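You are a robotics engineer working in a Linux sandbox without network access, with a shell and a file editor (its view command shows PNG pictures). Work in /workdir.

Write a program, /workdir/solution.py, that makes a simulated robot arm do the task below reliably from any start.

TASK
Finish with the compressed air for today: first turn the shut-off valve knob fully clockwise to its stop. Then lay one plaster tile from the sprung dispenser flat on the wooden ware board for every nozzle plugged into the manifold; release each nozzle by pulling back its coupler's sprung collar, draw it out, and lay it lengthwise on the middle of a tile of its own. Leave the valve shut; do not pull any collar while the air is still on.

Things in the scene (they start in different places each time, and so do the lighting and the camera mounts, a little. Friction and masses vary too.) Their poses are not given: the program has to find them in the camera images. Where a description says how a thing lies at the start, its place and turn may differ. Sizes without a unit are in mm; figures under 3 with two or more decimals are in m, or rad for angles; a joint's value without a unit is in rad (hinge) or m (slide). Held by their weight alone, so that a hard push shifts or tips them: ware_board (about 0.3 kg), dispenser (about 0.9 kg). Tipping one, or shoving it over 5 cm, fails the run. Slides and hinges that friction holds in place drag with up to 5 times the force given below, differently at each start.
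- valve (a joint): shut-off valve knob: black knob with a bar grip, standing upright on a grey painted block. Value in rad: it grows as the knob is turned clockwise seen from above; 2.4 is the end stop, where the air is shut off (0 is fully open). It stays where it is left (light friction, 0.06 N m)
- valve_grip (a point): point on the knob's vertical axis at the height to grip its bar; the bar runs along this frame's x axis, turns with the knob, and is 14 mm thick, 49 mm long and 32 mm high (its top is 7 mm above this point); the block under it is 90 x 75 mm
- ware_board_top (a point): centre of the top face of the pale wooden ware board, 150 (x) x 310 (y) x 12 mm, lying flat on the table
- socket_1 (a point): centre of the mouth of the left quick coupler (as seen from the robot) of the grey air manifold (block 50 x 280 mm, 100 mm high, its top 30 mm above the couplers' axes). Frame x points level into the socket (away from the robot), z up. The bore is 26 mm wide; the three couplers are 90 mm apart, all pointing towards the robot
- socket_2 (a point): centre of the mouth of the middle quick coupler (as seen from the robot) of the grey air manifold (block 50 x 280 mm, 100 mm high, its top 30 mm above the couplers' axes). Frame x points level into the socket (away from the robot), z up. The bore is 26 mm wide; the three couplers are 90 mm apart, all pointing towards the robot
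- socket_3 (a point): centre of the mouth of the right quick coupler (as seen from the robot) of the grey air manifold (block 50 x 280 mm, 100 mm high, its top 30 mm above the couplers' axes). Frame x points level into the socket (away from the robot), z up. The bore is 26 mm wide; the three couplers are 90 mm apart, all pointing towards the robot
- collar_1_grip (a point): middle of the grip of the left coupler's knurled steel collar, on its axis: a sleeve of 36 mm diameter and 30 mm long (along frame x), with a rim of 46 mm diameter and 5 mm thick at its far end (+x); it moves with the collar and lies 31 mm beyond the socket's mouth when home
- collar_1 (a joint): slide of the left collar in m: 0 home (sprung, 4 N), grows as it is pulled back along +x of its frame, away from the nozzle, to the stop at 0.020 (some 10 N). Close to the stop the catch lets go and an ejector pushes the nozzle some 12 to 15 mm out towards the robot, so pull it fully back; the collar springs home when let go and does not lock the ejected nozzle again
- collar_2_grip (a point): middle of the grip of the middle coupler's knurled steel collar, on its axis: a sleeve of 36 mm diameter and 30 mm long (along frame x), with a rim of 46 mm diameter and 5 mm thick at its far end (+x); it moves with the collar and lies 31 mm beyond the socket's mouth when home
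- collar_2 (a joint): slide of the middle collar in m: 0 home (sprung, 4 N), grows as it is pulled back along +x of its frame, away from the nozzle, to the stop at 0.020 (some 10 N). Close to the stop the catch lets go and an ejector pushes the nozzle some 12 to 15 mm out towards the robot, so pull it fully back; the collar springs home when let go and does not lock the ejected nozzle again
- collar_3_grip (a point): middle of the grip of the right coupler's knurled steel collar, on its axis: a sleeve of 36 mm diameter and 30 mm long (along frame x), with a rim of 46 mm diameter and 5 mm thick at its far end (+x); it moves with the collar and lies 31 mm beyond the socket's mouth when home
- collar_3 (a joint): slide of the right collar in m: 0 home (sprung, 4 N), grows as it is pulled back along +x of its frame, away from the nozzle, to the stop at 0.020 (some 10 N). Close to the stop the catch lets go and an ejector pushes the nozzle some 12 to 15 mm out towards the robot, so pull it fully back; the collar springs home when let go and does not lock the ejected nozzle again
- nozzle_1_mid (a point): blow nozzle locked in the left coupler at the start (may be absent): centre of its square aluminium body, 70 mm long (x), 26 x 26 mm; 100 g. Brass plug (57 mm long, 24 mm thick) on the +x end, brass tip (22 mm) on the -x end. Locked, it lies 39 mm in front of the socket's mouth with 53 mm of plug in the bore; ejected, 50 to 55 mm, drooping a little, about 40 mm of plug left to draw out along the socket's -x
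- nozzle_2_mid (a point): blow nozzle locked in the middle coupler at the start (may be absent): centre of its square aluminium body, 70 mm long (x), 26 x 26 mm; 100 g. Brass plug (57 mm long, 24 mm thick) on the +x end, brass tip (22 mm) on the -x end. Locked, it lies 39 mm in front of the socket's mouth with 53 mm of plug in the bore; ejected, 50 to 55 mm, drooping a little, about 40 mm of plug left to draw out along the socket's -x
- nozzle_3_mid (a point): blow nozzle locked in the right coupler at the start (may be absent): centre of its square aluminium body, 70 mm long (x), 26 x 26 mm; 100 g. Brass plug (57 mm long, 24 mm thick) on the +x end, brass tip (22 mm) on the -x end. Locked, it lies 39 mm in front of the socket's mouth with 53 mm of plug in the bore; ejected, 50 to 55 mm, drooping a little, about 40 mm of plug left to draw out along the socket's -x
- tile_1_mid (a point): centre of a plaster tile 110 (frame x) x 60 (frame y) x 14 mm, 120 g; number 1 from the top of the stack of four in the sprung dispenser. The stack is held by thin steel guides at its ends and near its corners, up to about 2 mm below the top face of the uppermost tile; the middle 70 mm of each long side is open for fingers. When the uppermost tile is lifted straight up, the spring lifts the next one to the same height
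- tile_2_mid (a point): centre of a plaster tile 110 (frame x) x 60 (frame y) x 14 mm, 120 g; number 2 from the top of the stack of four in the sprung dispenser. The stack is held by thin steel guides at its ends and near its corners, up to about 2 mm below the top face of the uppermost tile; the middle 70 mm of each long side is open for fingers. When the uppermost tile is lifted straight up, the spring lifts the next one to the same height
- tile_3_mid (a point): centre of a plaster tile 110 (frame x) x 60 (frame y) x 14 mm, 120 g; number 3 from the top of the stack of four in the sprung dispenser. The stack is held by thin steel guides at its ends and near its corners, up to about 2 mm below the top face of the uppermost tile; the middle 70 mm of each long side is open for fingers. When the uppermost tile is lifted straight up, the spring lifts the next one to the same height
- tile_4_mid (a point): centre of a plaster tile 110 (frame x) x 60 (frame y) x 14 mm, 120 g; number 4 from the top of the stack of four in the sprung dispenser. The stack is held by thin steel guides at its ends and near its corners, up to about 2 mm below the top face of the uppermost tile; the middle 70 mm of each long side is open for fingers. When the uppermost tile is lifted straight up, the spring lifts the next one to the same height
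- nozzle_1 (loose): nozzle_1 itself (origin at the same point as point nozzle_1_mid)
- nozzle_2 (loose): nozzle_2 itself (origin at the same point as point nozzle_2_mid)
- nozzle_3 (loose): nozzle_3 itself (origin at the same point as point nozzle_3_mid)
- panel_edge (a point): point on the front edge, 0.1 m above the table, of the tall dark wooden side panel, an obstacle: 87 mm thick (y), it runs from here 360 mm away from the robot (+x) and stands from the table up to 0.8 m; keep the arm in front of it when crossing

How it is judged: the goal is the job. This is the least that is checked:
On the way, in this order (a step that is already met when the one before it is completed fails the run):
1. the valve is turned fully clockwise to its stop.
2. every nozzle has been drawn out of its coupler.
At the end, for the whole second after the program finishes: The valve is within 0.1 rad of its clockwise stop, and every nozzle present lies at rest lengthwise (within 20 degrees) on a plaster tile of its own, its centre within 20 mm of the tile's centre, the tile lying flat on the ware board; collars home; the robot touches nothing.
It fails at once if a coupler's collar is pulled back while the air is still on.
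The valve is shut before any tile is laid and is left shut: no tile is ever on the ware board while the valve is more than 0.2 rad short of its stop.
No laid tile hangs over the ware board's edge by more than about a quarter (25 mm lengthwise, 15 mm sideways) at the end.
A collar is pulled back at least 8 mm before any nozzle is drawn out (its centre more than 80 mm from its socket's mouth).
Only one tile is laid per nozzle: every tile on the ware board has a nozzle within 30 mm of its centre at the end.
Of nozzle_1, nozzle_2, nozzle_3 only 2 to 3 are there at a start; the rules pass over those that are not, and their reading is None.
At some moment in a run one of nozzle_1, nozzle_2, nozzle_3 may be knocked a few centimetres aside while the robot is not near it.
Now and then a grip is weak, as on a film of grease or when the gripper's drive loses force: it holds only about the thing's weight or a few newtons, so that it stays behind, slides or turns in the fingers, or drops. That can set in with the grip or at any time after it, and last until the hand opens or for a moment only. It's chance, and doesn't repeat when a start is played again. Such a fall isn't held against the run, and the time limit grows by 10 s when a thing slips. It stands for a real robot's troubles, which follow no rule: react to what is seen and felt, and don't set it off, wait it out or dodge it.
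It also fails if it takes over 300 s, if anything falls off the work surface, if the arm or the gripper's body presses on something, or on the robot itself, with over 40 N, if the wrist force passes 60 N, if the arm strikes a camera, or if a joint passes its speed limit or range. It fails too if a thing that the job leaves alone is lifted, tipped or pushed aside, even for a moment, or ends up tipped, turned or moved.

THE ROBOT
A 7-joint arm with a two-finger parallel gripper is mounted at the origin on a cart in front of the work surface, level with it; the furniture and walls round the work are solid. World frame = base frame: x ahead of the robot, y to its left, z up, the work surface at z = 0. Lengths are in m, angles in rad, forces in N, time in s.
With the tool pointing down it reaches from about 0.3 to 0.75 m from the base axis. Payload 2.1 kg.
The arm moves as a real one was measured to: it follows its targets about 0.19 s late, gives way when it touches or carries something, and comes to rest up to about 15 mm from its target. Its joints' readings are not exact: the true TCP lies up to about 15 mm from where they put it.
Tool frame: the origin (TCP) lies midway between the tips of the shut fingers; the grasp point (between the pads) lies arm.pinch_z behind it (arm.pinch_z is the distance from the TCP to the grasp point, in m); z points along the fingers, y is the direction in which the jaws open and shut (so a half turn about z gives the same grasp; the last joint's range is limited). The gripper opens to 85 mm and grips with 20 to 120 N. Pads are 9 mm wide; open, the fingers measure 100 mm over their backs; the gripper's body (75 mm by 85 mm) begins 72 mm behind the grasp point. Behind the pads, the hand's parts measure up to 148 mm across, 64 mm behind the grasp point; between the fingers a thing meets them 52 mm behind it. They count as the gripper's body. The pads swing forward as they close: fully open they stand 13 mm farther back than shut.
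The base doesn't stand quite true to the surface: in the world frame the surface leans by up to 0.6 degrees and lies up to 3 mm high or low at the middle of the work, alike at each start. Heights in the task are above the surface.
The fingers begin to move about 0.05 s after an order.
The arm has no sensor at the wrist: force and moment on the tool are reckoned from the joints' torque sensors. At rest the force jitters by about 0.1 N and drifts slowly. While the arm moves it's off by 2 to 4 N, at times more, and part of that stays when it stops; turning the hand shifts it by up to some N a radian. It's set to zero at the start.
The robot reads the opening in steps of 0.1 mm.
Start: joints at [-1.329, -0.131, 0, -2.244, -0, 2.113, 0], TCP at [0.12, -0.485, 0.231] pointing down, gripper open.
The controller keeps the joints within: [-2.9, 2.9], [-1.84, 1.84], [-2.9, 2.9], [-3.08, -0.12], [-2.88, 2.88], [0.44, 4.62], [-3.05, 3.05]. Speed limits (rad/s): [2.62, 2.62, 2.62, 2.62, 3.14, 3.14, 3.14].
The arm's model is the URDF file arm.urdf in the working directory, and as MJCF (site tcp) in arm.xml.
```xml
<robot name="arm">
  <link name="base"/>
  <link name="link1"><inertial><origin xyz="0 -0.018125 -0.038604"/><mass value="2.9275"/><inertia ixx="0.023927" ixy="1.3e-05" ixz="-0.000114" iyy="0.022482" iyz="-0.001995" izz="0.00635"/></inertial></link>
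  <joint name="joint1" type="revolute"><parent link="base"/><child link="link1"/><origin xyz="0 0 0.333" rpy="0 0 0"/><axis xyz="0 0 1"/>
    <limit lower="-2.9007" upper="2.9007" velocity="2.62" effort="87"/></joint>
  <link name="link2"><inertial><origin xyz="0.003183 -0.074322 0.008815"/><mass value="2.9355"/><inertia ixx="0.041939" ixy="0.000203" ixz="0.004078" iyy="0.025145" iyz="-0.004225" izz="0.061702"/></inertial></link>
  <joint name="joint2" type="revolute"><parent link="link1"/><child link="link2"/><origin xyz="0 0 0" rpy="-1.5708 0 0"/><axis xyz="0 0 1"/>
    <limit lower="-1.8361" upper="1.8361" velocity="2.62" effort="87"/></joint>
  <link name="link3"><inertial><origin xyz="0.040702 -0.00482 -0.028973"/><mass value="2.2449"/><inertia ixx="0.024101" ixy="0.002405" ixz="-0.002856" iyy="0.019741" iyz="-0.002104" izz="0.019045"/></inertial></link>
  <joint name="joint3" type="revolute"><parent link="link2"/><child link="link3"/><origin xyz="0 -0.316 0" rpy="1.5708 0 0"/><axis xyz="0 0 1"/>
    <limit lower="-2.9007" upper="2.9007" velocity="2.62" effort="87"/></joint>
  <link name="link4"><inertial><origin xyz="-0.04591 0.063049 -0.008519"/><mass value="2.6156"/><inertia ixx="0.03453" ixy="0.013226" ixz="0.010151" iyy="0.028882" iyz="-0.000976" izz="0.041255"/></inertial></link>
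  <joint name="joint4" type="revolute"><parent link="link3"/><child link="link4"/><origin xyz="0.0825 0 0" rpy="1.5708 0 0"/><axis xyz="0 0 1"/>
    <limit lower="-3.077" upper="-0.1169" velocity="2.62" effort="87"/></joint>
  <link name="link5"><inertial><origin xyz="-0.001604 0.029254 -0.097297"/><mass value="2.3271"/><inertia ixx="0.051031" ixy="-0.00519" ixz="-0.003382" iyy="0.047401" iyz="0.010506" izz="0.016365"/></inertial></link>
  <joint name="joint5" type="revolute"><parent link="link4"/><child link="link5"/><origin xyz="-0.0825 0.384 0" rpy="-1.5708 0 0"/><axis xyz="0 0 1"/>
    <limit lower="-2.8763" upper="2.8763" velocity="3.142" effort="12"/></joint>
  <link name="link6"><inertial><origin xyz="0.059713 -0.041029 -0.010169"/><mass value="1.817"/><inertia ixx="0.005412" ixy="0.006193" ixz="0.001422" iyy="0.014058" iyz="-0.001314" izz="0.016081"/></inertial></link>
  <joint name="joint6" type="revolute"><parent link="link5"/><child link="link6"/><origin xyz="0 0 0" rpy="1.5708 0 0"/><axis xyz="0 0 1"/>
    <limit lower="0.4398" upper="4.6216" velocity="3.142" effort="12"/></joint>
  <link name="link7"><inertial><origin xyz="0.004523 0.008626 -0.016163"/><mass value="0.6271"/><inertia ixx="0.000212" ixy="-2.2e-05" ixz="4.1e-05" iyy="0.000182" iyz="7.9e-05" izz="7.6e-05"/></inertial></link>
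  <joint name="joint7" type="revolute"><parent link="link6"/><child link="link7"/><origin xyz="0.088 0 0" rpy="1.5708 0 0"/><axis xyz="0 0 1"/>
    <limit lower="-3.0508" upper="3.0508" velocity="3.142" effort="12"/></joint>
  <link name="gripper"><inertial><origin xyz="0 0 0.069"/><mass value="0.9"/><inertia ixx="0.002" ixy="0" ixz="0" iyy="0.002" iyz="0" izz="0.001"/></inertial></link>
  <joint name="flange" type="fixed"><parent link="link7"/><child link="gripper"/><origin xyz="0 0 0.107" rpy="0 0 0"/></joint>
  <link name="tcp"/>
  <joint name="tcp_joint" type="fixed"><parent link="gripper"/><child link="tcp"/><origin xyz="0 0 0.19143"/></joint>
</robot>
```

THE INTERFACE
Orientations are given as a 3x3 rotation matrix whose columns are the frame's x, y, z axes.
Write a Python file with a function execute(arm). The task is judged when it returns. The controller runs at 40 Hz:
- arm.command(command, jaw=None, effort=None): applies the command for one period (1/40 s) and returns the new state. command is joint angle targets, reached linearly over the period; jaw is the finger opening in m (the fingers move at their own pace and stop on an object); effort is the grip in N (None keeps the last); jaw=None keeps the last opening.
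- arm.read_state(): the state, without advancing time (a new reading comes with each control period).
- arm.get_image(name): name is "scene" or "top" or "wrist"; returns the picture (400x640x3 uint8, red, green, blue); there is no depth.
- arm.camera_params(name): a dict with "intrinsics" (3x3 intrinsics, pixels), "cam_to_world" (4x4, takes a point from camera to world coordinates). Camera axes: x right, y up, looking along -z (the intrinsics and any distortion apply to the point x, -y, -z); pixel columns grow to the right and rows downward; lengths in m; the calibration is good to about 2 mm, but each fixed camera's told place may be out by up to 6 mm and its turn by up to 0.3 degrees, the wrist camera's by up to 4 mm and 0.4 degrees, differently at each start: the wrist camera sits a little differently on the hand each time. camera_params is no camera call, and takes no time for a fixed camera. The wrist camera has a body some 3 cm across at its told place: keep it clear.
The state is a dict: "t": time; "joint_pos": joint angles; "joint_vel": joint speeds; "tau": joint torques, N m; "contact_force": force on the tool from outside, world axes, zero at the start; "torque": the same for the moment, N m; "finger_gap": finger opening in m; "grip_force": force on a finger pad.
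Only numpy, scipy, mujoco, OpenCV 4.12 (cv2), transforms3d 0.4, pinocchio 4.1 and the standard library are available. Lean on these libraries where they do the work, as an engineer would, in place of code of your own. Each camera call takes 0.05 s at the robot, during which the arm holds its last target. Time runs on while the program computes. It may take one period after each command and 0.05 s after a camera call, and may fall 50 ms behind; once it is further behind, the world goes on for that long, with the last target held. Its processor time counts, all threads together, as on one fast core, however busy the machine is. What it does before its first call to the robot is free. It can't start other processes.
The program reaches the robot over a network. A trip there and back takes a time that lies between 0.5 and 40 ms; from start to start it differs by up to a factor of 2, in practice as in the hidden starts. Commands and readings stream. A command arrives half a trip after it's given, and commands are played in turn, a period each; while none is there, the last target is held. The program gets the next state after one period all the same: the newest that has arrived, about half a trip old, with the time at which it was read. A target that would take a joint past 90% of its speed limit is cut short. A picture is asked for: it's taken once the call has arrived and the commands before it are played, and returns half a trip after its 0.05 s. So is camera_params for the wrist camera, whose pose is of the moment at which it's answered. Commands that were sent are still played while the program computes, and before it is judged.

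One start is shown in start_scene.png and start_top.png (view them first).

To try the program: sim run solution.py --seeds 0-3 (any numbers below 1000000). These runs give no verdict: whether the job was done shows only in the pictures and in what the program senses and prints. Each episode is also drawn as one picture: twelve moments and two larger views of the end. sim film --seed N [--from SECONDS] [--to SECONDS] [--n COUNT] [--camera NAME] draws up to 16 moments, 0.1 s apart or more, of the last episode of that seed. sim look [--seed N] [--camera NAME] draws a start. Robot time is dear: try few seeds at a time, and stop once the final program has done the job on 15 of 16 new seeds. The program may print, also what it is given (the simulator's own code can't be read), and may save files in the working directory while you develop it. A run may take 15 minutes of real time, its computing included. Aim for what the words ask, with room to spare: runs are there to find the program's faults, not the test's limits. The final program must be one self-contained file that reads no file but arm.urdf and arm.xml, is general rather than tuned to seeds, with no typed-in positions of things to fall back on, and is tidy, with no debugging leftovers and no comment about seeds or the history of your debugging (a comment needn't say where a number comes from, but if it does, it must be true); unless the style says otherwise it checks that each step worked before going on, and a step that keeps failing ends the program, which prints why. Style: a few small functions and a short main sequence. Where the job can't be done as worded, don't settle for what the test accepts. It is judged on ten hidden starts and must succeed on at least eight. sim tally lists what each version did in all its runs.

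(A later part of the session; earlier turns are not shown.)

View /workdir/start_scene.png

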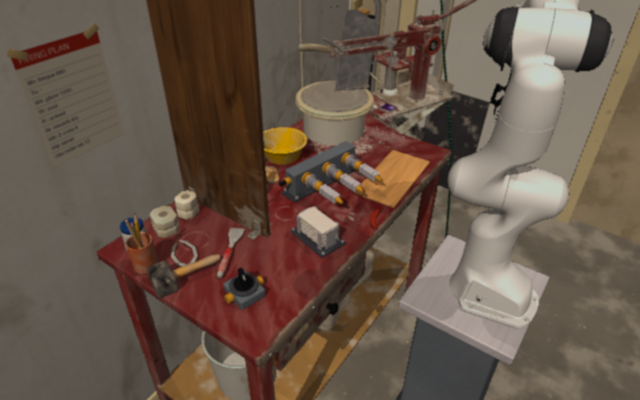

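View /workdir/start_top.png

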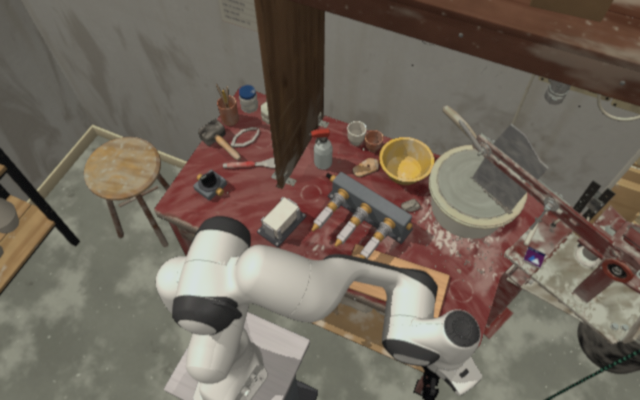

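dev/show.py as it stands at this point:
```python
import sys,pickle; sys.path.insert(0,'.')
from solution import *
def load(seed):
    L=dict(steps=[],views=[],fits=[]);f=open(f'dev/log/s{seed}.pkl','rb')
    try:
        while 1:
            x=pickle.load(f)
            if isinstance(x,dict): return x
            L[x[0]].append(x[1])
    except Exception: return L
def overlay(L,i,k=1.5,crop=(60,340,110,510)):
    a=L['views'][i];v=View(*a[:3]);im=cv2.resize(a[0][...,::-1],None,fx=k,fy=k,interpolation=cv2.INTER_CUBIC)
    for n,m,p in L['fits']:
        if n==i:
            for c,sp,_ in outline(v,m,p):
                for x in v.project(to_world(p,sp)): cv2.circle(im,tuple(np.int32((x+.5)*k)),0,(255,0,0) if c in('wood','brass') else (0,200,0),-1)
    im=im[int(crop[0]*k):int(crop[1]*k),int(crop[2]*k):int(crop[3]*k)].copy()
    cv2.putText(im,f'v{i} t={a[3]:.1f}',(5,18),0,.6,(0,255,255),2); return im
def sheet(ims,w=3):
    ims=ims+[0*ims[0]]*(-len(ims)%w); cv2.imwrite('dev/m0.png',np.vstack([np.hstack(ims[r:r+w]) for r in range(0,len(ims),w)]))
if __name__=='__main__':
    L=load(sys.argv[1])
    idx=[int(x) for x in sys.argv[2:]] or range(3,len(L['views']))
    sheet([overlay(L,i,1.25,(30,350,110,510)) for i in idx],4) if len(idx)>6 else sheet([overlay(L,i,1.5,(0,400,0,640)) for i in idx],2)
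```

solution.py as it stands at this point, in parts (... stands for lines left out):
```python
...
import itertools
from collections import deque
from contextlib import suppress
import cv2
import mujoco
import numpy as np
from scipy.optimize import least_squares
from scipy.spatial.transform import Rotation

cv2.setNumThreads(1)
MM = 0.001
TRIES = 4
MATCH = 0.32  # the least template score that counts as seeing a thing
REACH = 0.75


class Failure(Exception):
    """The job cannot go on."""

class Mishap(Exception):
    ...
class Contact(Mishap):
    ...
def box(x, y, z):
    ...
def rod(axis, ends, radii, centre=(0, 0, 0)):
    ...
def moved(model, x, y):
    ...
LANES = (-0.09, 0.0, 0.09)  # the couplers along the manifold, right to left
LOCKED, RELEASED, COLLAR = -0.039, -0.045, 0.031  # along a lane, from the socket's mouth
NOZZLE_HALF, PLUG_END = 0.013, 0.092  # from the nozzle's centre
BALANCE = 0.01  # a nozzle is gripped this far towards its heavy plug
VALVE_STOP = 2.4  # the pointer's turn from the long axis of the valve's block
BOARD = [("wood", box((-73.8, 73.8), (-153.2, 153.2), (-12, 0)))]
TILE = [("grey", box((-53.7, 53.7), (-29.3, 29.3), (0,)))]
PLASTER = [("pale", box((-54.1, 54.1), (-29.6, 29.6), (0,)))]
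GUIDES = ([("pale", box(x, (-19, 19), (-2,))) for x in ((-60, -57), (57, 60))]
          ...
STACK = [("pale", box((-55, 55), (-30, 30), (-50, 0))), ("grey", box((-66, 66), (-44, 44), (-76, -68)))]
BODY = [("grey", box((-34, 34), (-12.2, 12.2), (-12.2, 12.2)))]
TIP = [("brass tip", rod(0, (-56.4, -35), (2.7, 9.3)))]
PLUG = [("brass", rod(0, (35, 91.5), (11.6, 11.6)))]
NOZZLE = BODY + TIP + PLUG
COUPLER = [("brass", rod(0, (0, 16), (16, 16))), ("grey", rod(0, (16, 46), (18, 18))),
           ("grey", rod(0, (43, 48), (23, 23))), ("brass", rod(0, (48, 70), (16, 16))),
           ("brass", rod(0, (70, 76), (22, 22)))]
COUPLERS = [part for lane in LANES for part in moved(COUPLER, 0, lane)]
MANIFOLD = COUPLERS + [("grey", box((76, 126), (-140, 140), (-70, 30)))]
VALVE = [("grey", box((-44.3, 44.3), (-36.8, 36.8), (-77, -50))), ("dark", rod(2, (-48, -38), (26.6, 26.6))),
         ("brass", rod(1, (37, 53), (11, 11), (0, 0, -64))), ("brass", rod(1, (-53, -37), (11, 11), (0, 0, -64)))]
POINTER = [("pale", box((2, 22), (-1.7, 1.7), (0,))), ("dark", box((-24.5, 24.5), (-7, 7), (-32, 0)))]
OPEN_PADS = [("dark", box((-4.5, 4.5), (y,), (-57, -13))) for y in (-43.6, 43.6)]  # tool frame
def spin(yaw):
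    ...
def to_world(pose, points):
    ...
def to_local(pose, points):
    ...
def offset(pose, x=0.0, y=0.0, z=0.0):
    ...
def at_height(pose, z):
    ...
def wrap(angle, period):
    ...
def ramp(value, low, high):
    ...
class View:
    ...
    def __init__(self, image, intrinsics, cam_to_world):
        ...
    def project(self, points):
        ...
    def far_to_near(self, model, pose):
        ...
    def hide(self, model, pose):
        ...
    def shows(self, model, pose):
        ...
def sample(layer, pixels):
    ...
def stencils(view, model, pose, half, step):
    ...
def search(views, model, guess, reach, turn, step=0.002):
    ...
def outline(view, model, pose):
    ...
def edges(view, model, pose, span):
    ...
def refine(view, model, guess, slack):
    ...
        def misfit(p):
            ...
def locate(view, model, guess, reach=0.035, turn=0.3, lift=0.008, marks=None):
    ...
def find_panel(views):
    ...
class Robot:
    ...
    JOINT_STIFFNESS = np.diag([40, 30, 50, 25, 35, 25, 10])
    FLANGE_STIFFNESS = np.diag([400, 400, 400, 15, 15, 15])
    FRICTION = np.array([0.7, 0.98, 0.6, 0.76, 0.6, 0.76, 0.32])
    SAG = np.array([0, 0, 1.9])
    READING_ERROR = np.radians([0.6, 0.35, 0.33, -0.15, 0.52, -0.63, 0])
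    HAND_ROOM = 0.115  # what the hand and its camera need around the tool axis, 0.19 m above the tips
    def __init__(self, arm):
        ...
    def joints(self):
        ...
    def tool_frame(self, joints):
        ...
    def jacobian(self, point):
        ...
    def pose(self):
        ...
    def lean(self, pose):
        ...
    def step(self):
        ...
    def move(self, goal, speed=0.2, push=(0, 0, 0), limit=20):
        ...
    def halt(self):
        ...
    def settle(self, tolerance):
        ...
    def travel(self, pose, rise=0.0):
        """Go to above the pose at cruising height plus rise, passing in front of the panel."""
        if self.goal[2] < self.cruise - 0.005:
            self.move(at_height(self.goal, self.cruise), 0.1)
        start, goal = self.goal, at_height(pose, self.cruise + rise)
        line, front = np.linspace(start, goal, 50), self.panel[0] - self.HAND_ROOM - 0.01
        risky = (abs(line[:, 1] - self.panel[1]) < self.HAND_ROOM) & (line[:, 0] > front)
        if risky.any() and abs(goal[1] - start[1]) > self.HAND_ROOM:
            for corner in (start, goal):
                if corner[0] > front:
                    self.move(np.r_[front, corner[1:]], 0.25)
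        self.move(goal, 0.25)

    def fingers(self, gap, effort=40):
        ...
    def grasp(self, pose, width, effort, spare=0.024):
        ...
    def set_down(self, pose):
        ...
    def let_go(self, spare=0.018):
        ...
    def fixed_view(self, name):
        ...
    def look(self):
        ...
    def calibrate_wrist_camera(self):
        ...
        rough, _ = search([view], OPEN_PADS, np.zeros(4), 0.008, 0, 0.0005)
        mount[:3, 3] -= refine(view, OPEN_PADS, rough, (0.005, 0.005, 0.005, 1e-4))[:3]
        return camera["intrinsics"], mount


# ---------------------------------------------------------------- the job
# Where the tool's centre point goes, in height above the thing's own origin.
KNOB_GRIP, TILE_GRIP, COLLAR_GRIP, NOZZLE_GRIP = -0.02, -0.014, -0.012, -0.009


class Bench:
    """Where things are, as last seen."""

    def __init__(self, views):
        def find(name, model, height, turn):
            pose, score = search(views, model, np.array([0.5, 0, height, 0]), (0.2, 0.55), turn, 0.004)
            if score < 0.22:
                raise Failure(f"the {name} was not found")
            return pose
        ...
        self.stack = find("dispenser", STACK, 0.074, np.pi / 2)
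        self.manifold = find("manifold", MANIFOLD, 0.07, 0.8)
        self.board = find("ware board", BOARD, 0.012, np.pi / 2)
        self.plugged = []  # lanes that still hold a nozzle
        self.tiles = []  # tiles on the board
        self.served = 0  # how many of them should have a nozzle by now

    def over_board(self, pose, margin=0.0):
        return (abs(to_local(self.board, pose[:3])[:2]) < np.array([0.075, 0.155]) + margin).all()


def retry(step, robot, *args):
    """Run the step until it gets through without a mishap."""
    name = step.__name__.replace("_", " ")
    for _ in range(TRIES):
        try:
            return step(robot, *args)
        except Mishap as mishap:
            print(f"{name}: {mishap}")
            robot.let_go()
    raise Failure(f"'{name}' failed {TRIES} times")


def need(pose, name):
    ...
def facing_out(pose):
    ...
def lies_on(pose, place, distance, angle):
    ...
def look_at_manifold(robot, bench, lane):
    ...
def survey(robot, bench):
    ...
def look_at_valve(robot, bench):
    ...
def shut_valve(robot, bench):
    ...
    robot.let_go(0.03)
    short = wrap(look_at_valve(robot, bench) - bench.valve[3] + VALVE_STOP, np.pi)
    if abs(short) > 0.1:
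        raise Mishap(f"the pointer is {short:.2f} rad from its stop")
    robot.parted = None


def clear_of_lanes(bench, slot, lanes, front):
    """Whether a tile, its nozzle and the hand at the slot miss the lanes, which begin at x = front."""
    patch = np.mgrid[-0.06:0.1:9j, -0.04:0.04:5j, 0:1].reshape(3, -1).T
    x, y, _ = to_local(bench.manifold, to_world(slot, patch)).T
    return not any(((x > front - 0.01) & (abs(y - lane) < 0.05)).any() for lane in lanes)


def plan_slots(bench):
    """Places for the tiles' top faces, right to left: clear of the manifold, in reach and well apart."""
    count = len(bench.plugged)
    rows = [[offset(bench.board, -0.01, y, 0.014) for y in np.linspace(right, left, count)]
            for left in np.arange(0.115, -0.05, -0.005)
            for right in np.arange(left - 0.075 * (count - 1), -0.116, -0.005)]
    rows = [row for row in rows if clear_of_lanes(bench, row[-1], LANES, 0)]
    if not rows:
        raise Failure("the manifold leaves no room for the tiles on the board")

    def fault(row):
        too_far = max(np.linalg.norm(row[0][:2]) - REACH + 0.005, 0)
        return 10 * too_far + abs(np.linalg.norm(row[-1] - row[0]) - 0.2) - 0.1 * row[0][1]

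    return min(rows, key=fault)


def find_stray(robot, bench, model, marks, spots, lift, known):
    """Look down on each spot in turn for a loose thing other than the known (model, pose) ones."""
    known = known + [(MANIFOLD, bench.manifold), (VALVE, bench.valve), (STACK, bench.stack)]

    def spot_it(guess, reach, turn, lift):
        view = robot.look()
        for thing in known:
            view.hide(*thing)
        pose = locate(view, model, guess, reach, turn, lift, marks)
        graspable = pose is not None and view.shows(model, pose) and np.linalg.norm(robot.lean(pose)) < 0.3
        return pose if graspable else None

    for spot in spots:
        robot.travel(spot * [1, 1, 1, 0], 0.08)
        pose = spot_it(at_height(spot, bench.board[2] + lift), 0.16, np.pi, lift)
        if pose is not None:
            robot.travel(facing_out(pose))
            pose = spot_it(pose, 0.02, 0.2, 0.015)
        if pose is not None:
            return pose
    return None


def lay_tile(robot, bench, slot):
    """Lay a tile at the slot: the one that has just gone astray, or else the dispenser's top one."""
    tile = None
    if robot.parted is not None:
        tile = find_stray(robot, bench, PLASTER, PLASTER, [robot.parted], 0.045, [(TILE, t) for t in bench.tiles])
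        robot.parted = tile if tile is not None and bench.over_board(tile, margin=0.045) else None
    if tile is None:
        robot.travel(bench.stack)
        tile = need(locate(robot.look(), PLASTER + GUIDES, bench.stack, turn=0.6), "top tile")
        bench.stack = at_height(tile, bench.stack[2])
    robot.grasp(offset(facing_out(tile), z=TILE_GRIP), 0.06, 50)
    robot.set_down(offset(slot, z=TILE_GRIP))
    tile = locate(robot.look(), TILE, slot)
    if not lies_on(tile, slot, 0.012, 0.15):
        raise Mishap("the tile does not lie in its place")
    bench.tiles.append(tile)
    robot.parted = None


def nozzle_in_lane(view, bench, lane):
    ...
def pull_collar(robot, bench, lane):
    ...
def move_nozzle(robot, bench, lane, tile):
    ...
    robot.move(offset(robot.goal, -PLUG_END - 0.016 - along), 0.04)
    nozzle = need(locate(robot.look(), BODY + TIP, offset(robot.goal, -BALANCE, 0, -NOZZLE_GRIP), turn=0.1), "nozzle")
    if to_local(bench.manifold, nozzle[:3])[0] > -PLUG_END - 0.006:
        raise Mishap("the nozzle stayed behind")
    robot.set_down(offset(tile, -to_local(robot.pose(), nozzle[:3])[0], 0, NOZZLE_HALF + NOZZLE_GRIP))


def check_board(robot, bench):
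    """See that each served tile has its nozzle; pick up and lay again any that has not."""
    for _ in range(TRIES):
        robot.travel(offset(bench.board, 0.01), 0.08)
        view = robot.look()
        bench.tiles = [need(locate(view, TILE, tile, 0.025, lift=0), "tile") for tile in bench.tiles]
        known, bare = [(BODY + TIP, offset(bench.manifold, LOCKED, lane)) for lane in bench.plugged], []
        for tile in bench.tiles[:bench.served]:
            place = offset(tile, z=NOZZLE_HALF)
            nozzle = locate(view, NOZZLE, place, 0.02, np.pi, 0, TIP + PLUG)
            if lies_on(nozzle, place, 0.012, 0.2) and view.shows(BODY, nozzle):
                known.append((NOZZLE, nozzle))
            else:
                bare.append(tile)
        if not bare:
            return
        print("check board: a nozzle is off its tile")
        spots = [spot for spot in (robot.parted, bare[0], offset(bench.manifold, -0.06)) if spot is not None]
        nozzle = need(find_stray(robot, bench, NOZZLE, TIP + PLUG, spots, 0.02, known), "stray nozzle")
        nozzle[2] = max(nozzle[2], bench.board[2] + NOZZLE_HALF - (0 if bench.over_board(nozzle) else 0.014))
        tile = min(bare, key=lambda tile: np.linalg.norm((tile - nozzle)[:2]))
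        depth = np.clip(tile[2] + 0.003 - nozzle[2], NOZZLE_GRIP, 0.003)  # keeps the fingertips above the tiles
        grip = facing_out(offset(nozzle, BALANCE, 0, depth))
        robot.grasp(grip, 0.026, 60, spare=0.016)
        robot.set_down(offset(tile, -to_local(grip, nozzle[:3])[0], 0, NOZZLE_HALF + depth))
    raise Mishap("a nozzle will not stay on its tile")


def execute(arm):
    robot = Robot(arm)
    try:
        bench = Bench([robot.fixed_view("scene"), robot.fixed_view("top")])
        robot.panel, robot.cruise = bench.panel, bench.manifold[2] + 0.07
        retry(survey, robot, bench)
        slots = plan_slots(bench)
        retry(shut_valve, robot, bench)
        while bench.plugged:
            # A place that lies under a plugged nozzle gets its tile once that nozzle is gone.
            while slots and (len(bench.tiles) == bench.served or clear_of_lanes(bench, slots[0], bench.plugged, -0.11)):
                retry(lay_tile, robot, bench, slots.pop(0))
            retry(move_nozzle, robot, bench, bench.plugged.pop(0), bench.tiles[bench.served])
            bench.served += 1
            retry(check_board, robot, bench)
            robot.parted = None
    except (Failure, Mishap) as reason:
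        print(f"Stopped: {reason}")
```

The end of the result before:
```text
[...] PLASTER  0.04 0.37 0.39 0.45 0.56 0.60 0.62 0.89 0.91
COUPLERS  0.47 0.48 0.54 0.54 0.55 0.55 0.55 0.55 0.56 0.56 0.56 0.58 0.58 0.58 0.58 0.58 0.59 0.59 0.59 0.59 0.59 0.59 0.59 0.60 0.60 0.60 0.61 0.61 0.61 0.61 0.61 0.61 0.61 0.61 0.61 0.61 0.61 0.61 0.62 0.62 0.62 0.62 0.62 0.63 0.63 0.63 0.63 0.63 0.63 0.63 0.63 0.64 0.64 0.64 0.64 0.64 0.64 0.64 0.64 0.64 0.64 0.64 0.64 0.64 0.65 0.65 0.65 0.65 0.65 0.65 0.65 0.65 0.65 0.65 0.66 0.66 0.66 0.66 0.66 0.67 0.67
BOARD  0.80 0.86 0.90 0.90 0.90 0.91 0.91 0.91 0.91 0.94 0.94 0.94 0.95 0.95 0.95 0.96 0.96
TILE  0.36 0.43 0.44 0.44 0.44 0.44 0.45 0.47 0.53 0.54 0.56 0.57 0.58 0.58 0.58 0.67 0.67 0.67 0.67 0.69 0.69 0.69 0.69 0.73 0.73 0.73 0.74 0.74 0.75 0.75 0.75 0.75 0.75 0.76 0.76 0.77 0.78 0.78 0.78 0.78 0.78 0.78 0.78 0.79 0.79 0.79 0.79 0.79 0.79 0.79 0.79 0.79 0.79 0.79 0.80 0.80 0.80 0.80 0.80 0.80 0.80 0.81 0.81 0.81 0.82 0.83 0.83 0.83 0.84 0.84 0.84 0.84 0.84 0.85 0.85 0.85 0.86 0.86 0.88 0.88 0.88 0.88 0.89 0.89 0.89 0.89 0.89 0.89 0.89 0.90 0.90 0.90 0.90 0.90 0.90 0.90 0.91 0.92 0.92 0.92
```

```bash
cd /workdir && grep -n -E "^seed|TILE .*score 0\.[345]" dev/all.txt | cut -c1-150 | tail -60; python dev/show.py 9 14 20 24 | true
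```

View /workdir/dev/m0.png

```text
1:seed 1: ran (63.48 s, 0.97 s of it while the program computed)
34:seed 1 drawn, picture: /workdir/pics/film_24_1.png
36:seed 1: ran (1.72 s, 0.18 s of it while the program computed)
62:seed 2: ran (1.72 s, 0.17 s of it while the program computed)
89:seed 1: stopped at 48.96 s: the program stopped with an error, or used up its computing time (48.96 s, 2.15 s of it while the program computed)
144:seed 2: stopped at 133.69 s: the program stopped with an error, or used up its computing time (133.69 s, 3.72 s of it while the program computed)
202:      99.2 v18 TILE [ 0.4594 -0.2538  0.0128  0.1287] d [-0.8  2.  -1.  17.3] score 0.45 
212:     108.2 v21 TILE [ 0.4595 -0.2528  0.011   0.1225] d [ 0.1  1.  -1.8 -6.2] score 0.44 
222:     117.2 v24 TILE [ 0.4594 -0.2521  0.0098  0.118 ] d [-0.   0.7 -1.1 -4.5] score 0.44 
232:     126.2 v27 TILE [ 0.4595 -0.2514  0.0095  0.113 ] d [ 0.1  0.7 -0.4 -5.1] score 0.44 
243:seed 1 drawn, picture: /workdir/pics/film_28_1.png
244:seed 2 drawn, picture: /workdir/pics/film_28_2.png
246:seed 1: ran (161.34 s, 4.12 s of it while the program computed)
352:seed 3: stopped at 115.62 s: the arm or the gripper's body pressed on something with over 40 N (gripper body/arm wrist3 on jolley_c7) (115.62 s, 1
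390:      59.5 v8 TILE [ 0.5554 -0.4986  0.028  -0.0459] d [ 1.7 -1.2  1.1  0.4] score 0.43 
400:      81.2 v10 TILE [ 0.5643 -0.3087  0.0259 -0.0459] d [ 1.8 -1.1 -1.   0.4] score 0.47 
416:     113.0 v14 TILE [ 0.5422 -0.5127  0.0155 -0.0354] d [-13.2 -14.1 -12.5  10.5] score 0.36 
417:     113.0 v14 TILE [ 0.5502 -0.3143  0.0217 -0.0461] d [-14.1  -5.6  -4.3  -0.2] score 0.44 
420:seed 1 drawn, picture: /workdir/pics/film_30_1.png
421:seed 3 drawn, picture: /workdir/pics/film_30_3.png
423:seed 6: ran (149.34 s, 2.58 s of it while the program computed)
506:seed 7: ran (104.2 s, 1.9 s of it while the program computed)
563:seed 16: ran (45.93 s, 1.26 s of it while the program computed)
582:      24.5 v7 TOP_TILE [0.4444 0.2154 0.0847 0.5759] d [-7.6 15.4  6.7 21.5] score 0.59 
586:      29.9 v8 TOP_TILE [0.4386 0.2144 0.0862 0.5737] d [-5.8 -1.   1.5 -2.1] score 0.59 
600:seed 19: ran (157.22 s, 2.25 s of it while the program computed)
644:     104.3 v16 TILE [ 0.5116 -0.5261  0.0246 -0.0157] d [-1.6 -3.  -7.7 -2.1] score 0.54 
658:     129.8 v20 TILE [ 0.5119 -0.5259  0.0252 -0.0162] d [ 0.4  0.2  0.5 -0.5] score 0.56 
673:     155.7 v24 TILE [ 0.5115 -0.5262  0.0241 -0.0158] d [-0.5 -0.3 -1.1  0.4] score 0.53 
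681:seed 6 drawn, picture: /workdir/pics/film_34_6.png
682:seed 7 drawn, picture: /workdir/pics/film_34_7.png
683:seed 16 drawn, picture: /workdir/pics/film_34_16.png
684:seed 19 drawn, picture: /workdir/pics/film_34_19.png
686:seed 2: ran (119.46 s, 2.77 s of it while the program computed)
752:seed 3: ran (102.44 s, 2.09 s of it while the program computed)
809:seed 9: ran (151.48 s, 2.62 s of it while the program computed)
888:seed 16: ran (108.79 s, 2.17 s of it while the program computed)
945:seed 2 drawn, picture: /workdir/pics/film_38_2.png
946:seed 3 drawn, picture: /workdir/pics/film_38_3.png
947:seed 9 drawn, picture: /workdir/pics/film_38_9.png
948:seed 16 drawn, picture: /workdir/pics/film_38_16.png
950:seed 1: ran (132.17 s, 3.47 s of it while the program computed)
1036:seed 2: ran (138.21 s, 3.81 s of it while the program computed)
1127:seed 7: ran (166.78 s, 10.71 s of it while the program computed)
1210:     133.7 v25 TILE [ 0.4539 -0.4     0.0324  0.1272] d [ 0.1 -0.1  0.  -1.9] score 0.57 
1222:     142.1 v29 TILE [ 0.4537 -0.4     0.0324  0.1271] d [-0.1  0.   0.  -0.1] score 0.58 
1234:     150.4 v33 TILE [ 0.4538 -0.4     0.0324  0.1267] d [ 0.  -0.   0.  -0.4] score 0.58 
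1246:     158.6 v37 TILE [ 0.4538 -0.4     0.0324  0.1268] d [ 0. -0.  0.  0.] score 0.58 
1260:seed 16: ran (180.76 s, 10.28 s of it while the program computed)
1383:seed 1 drawn, picture: /workdir/pics/film_42_1.png
1384:seed 2 drawn, picture: /workdir/pics/film_42_2.png
1385:seed 7 drawn, picture: /workdir/pics/film_42_7.png
1386:seed 16 drawn, picture: /workdir/pics/film_42_16.png
```

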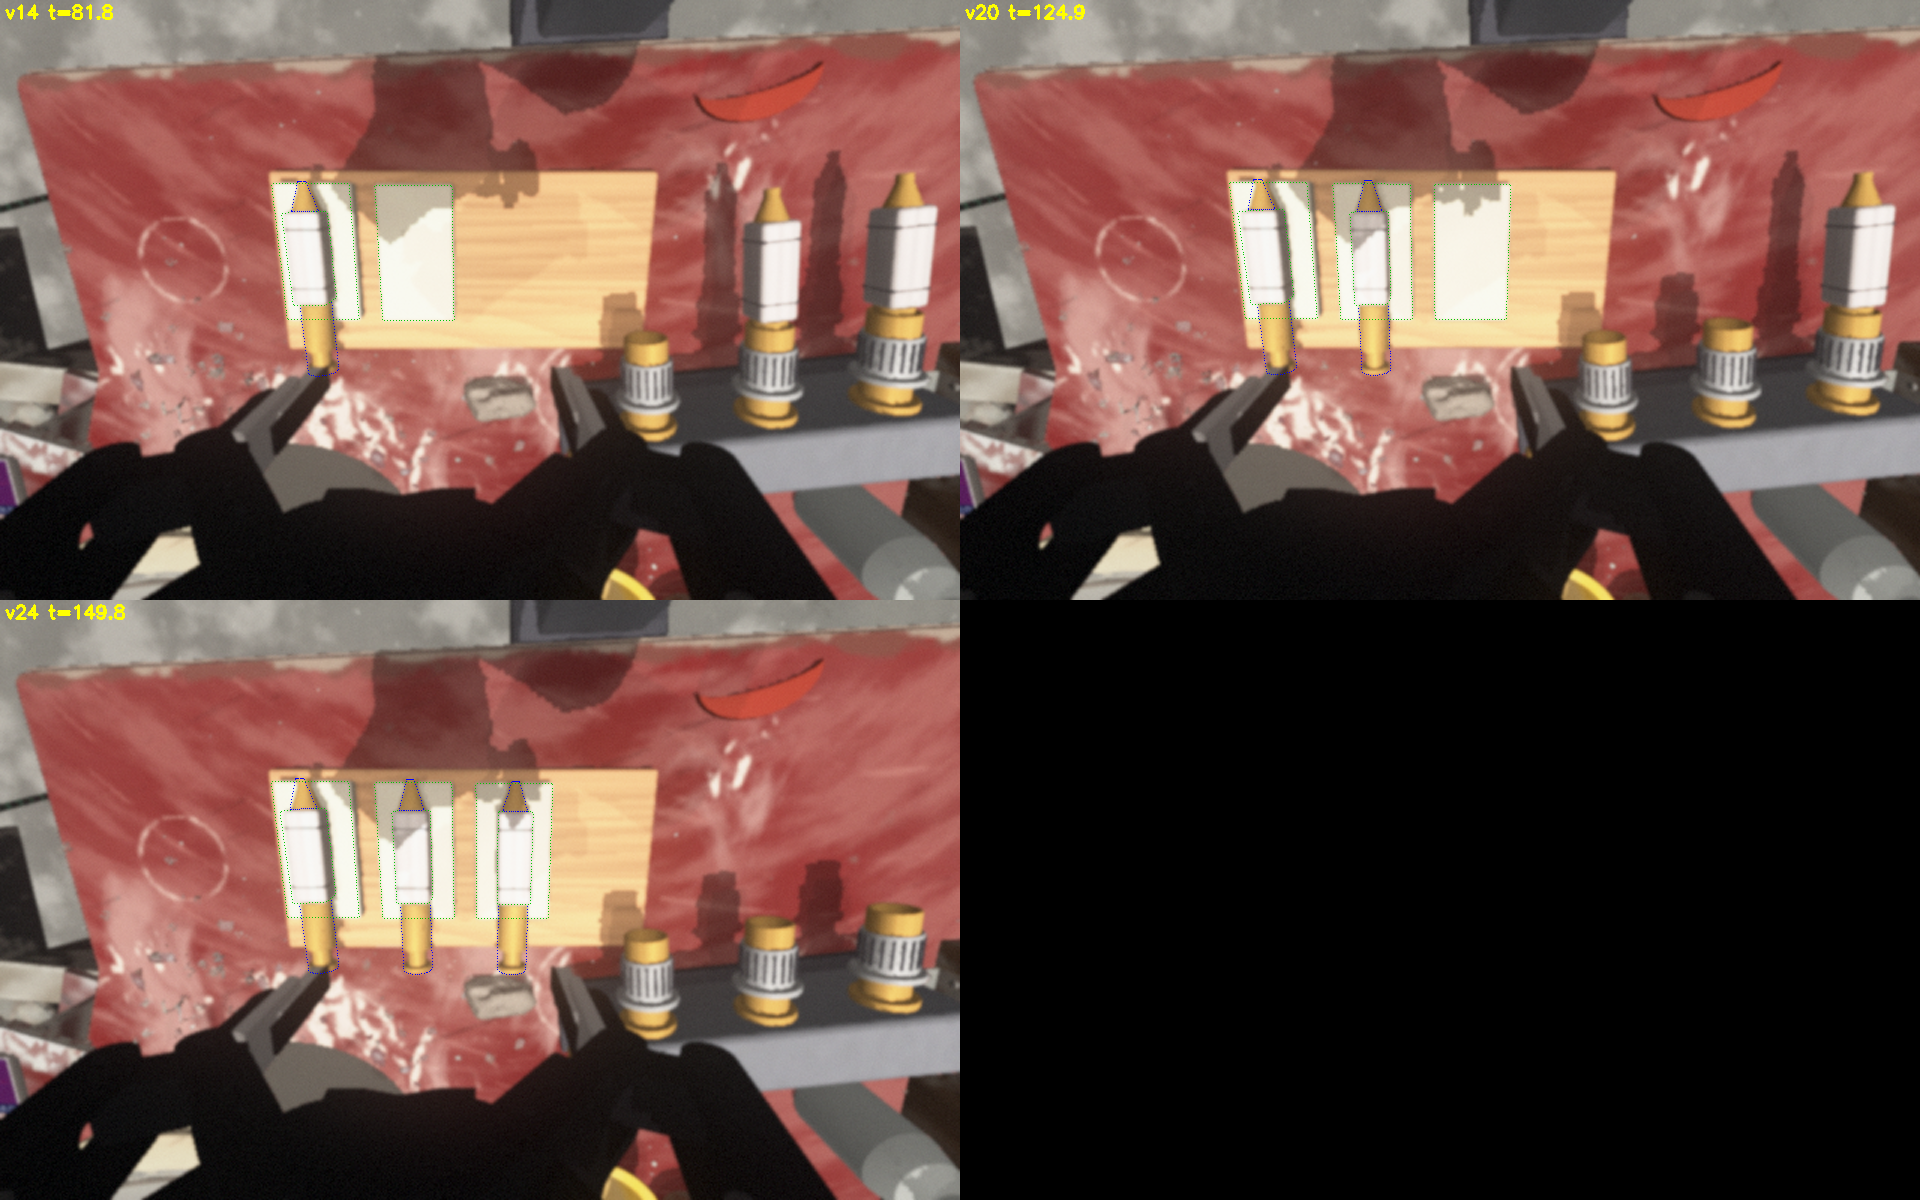

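```bash
cd /workdir && python - <<'P'
s=open('solution.py').read()
def rep(a,b):
    global s
    assert s.count(a)==1,a
    s=s.replace(a,b)
rep("MATCH = 0.32 ","MATCH = 0.3 ")
rep('''        risky = (abs''','''        speed = 0.14 if self.held else 0.25  # a load that drops at speed can tumble off the table
        risky = (abs''')
rep("self.move(np.r_[front, corner[1:]], 0.25)\n        self.move(goal, 0.25)","self.move(np.r_[front, corner[1:]], speed)\n        self.move(goal, speed)")
rep('''    def over_board(self, pose, margin=0.0):
        return (abs(to_local(self.board, pose[:3])[:2]) < np.array([0.075, 0.155]) + margin).all()
''','''    def over_board(self, pose, margin=0.0):
        return (abs(to_local(self.board, pose[:3])[:2]) < np.array([0.075, 0.155]) + margin).all()

    def overlap(self, pose, area, lanes=LANES, front=0.0):
        """How far an area about the pose reaches into any of the lanes, which begin at x = front."""
        x, y, _ = to_local(self.manifold, to_world(pose, area)).T
        return max([0] + [(x - front + 0.01)[abs(y - lane) < 0.05].max(initial=0) for lane in lanes])

    def under_nozzle(self, pose):
        return pose[2] < self.manifold[2] + 0.02 and self.overlap(pose, SLOT_AREA, self.plugged, -0.11) > 0
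''')
rep('''def clear_of_lanes(bench, slot, lanes, front):
    """Whether a tile, its nozzle and the hand at the slot miss the lanes, which begin at x = front."""
    patch = np.mgrid[-0.06:0.1:9j, -0.04:0.04:5j, 0:1].reshape(3, -1).T
    x, y, _ = to_local(bench.manifold, to_world(slot, patch)).T
    return not any(((x > front - 0.01) & (abs(y - lane) < 0.05)).any() for lane in lanes)


''','')
rep("if clear_of_lanes(bench, row[-1], LANES, 0)]","if not bench.overlap(row[-1], SLOT_AREA)]")
rep("clear_of_lanes(bench, slots[0], bench.plugged, -0.11)):","not bench.under_nozzle(slots[0])):")
rep('''KNOB_GRIP, TILE_GRIP, COLLAR_GRIP, NOZZLE_GRIP = -0.02, -0.014, -0.012, -0.009
''','''KNOB_GRIP, TILE_GRIP, COLLAR_GRIP, NOZZLE_GRIP = -0.02, -0.014, -0.012, -0.009
# The room taken by a tile with its nozzle and the fingers, by a nozzle, and by the fingers round a nozzle.
SLOT_AREA = box(range(-60, 101, 20), range(-40, 41, 20), (0,))
NOZZLE_AREA = box(range(-57, 94, 15), (-13, 13), (0,))
FINGER_AREA = box((-12, 12), range(-55, 56, 10), (0,))
''')
rep('''    known = known + [(MANIFOLD, bench.manifold), (VALVE, bench.valve), (STACK, bench.stack)]
''','''    known = known + [(MANIFOLD, bench.manifold), (VALVE, bench.valve), (STACK, bench.stack)]
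    known += [(BODY + TIP, offset(bench.manifold, LOCKED, lane)) for lane in bench.plugged]
''')
rep('''        robot.parted = tile if tile is not None and bench.over_board(tile, margin=0.045) else None
''','''        robot.parted = tile if tile is not None and bench.over_board(tile, margin=0.045) else None
        if tile is not None and robot.parted is None and bench.under_nozzle(tile):
            print("lay tile: the dropped tile lies under a nozzle and is left on the table")
            tile = None
''')
rep('''        known, bare = [(BODY + TIP, offset(bench.manifold, LOCKED, lane)) for lane in bench.plugged], []
''','''        known, bare = [], []
''')
rep('''        nozzle[2] = max(nozzle[2], bench.board[2] + NOZZLE_HALF - (0 if bench.over_board(nozzle) else 0.014))
        tile = min(bare, key=lambda tile: np.linalg.norm((tile - nozzle)[:2]))
        depth = np.clip(tile[2] + 0.003 - nozzle[2], NOZZLE_GRIP, 0.003)  # keeps the fingertips above the tiles
        grip = facing_out(offset(nozzle, BALANCE, 0, depth))
        robot.grasp(grip, 0.026, 60, spare=0.016)
        robot.set_down(offset(tile, -to_local(grip, nozzle[:3])[0], 0, NOZZLE_HALF + depth))
''','''        relay_nozzle(robot, bench, nozzle, min(bare, key=lambda tile: np.linalg.norm((tile - nozzle)[:2])))
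''')
rep('''def check_board(robot, bench):
''','''def relay_nozzle(robot, bench, nozzle, tile):
    """Pick up a stray nozzle, sliding it out first if it lies under a coupler, and set it down on the tile."""
    lowest = bench.board[2] + NOZZLE_HALF - (0 if bench.over_board(nozzle) else 0.014)
    nozzle = at_height(nozzle, max(nozzle[2], lowest))
    depth = np.clip(tile[2] + 0.003 - nozzle[2], NOZZLE_GRIP, 0.003)  # keeps the fingertips above the tiles
    grips = [facing_out(offset(nozzle, x, 0, depth)) for x in (BALANCE, -0.01, 0.027, -0.027)]
    grip = min(grips, key=lambda grip: bench.overlap(grip, FINGER_AREA))
    robot.grasp(grip, 0.026, 60, spare=0.016)
    covered, headroom = bench.overlap(nozzle, NOZZLE_AREA), bench.manifold[2] - 0.04 - nozzle[2]
    if covered and headroom > -0.02:
        robot.move(offset(robot.goal, z=max(headroom, 0)), 0.05)
        robot.move(robot.goal - np.r_[spin(bench.manifold[3]) @ [covered, 0, 0], 0], 0.05)
    robot.set_down(offset(tile, -to_local(grip, nozzle[:3])[0], 0, NOZZLE_HALF + depth))


def check_board(robot, bench):
''')
open('solution.py','w').write(s)
P
cat > dev/t7.py <<'P'
from show import *
np.set_printoptions(precision=3,suppress=True)
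def last(L,model,before):
    return [p for n,m,p in L['fits'] if n<=before and len(m)==len(model) and m[0][1].shape==model[0][1].shape and np.allclose(m[0][1],model[0][1])][-1]
def go(seed,n,model,marks,spot,lift,plugged,known=[],reach=.16,turn=np.pi):
    L=load(seed); v=View(*L['views'][n][:3]); man=last(L,COUPLERS,n); board=last(L,BOARD,n)
    st=last(L,PLASTER+GUIDES,n)
    for t in known+[(MANIFOLD,man),(VALVE,last(L,VALVE,n)),(STACK,st)]+[(BODY+TIP,offset(man,LOCKED,l)) for l in plugged]: v.hide(*t)
    g=np.array(spot,float)
    if reach>.1: g[2]=board[2]+lift
    p=locate(v,model,g,reach,turn,lift,marks)
    b=Bench.__new__(Bench); b.manifold=man;b.board=board;b.plugged=plugged
    print(seed,n,p, None if p is None else (search([v],marks,p,.002,0)[1].round(2),v.shows(model,p),'under',b.under_nozzle(p),'board',b.over_board(p,.045),'cov',b.overlap(p,NOZZLE_AREA),[b.overlap(offset(p,x),FINGER_AREA) for x in (BALANCE,-.01,.027,-.027)]))
    return p
go(7,10,PLASTER,PLASTER,[.4484,-.1957,0,-.02],.045,[-.09,.09],[(TILE,np.array([0.4538,-0.3996,0.0324,0.1271]))])
go(7,11,PLASTER,PLASTER,[.44,-.02,0.02,-.17],.015,[-.09,.09],reach=.02,turn=.2)
go(1,8,PLASTER,PLASTER,[.438,-.17,0,.1],.045,[0,.09])
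k=[(NOZZLE,np.array([0.4536,-0.402,0.0454,0.1201]))]
go(7,26,NOZZLE,TIP+PLUG,[.455,-.324,0,.127],.02,[],k)
go(7,27,NOZZLE,TIP+PLUG,[.444,-.325,0,.127],.02,[],k)
go(7,28,NOZZLE,TIP+PLUG,[.454,-.118,0,.127],.02,[],k)
go(1,17,NOZZLE,TIP+PLUG,[.432,-.05,0,0],.02,[.09])
go(2,21,NOZZLE,TIP+PLUG,[.445,-.16,0,0],.02,[.09])
go(16,22,NOZZLE,TIP+PLUG,[.482,-.165,0,0],.02,[])
go(16,24,NOZZLE,TIP+PLUG,[.43,.023,0,0],.02,[])
P
PYTHONPATH=$PYTHONPATH:dev python dev/t7.py
```

```text
7 10 [ 0.318 -0.046  0.135 -1.571] (np.float64(0.49), True, 'under', np.False_, 'board', np.False_, 'cov', 0, [0, 0, 0, 0])
7 11 [ 0.466 -0.002  0.018 -0.178] (np.float64(0.51), True, 'under', np.True_, 'board', np.False_, 'cov', np.float64(0.04337140906256419), [0, 0, 0, 0])
1 8 [ 0.284 -0.19   0.001  0.009] (np.float64(0.35), True, 'under', False, 'board', np.False_, 'cov', 0, [0, 0, 0, 0])
7 26 [ 0.483 -0.348  0.044  0.732] (np.float64(0.7), True, 'under', False, 'board', np.True_, 'cov', 0, [0, 0, 0, 0])
7 27 [ 0.483 -0.347  0.045  0.725] (np.float64(0.66), True, 'under', False, 'board', np.True_, 'cov', 0, [0, 0, 0, 0])
7 28 [ 0.591 -0.288  0.012 -2.457] (np.float64(0.4), False, 'under', False, 'board', np.False_, 'cov', np.float64(0.15338527121522869), [np.float64(0.08764501149505913), np.float64(0.11592924131294), np.float64(0.061478468100624406), np.float64(0.14209578470737472)])
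1 17 [ 0.452 -0.05   0.014 -0.07 ] (np.float64(0.54), True, 'under', np.True_, 'board', np.False_, 'cov', np.float64(0.02820201407920541), [0, 0, 0, 0])
2 21 [ 0.446 -0.147  0.018 -0.563] (np.float64(0.75), True, 'under', False, 'board', np.False_, 'cov', 0, [0, 0, 0, 0])
16 22 [0.465 0.014 0.016 0.322] (np.float64(0.41), False, 'under', False, 'board', np.False_, 'cov', np.float64(0.06875856574845945), [np.float64(0.0356890812007888), np.float64(0.019459732879179313), np.float64(0.049484027274156954), np.float64(0.0056647868058112205)])
16 24 [0.464 0.013 0.012 0.333] (np.float64(0.74), True, 'under', False, 'board', np.False_, 'cov', np.float64(0.06791499805384657), [np.float64(0.035697982057174185), np.float64(0.0196011767992243), np.float64(0.04938026652643149), np.float64(0.005918892329966941)])
```

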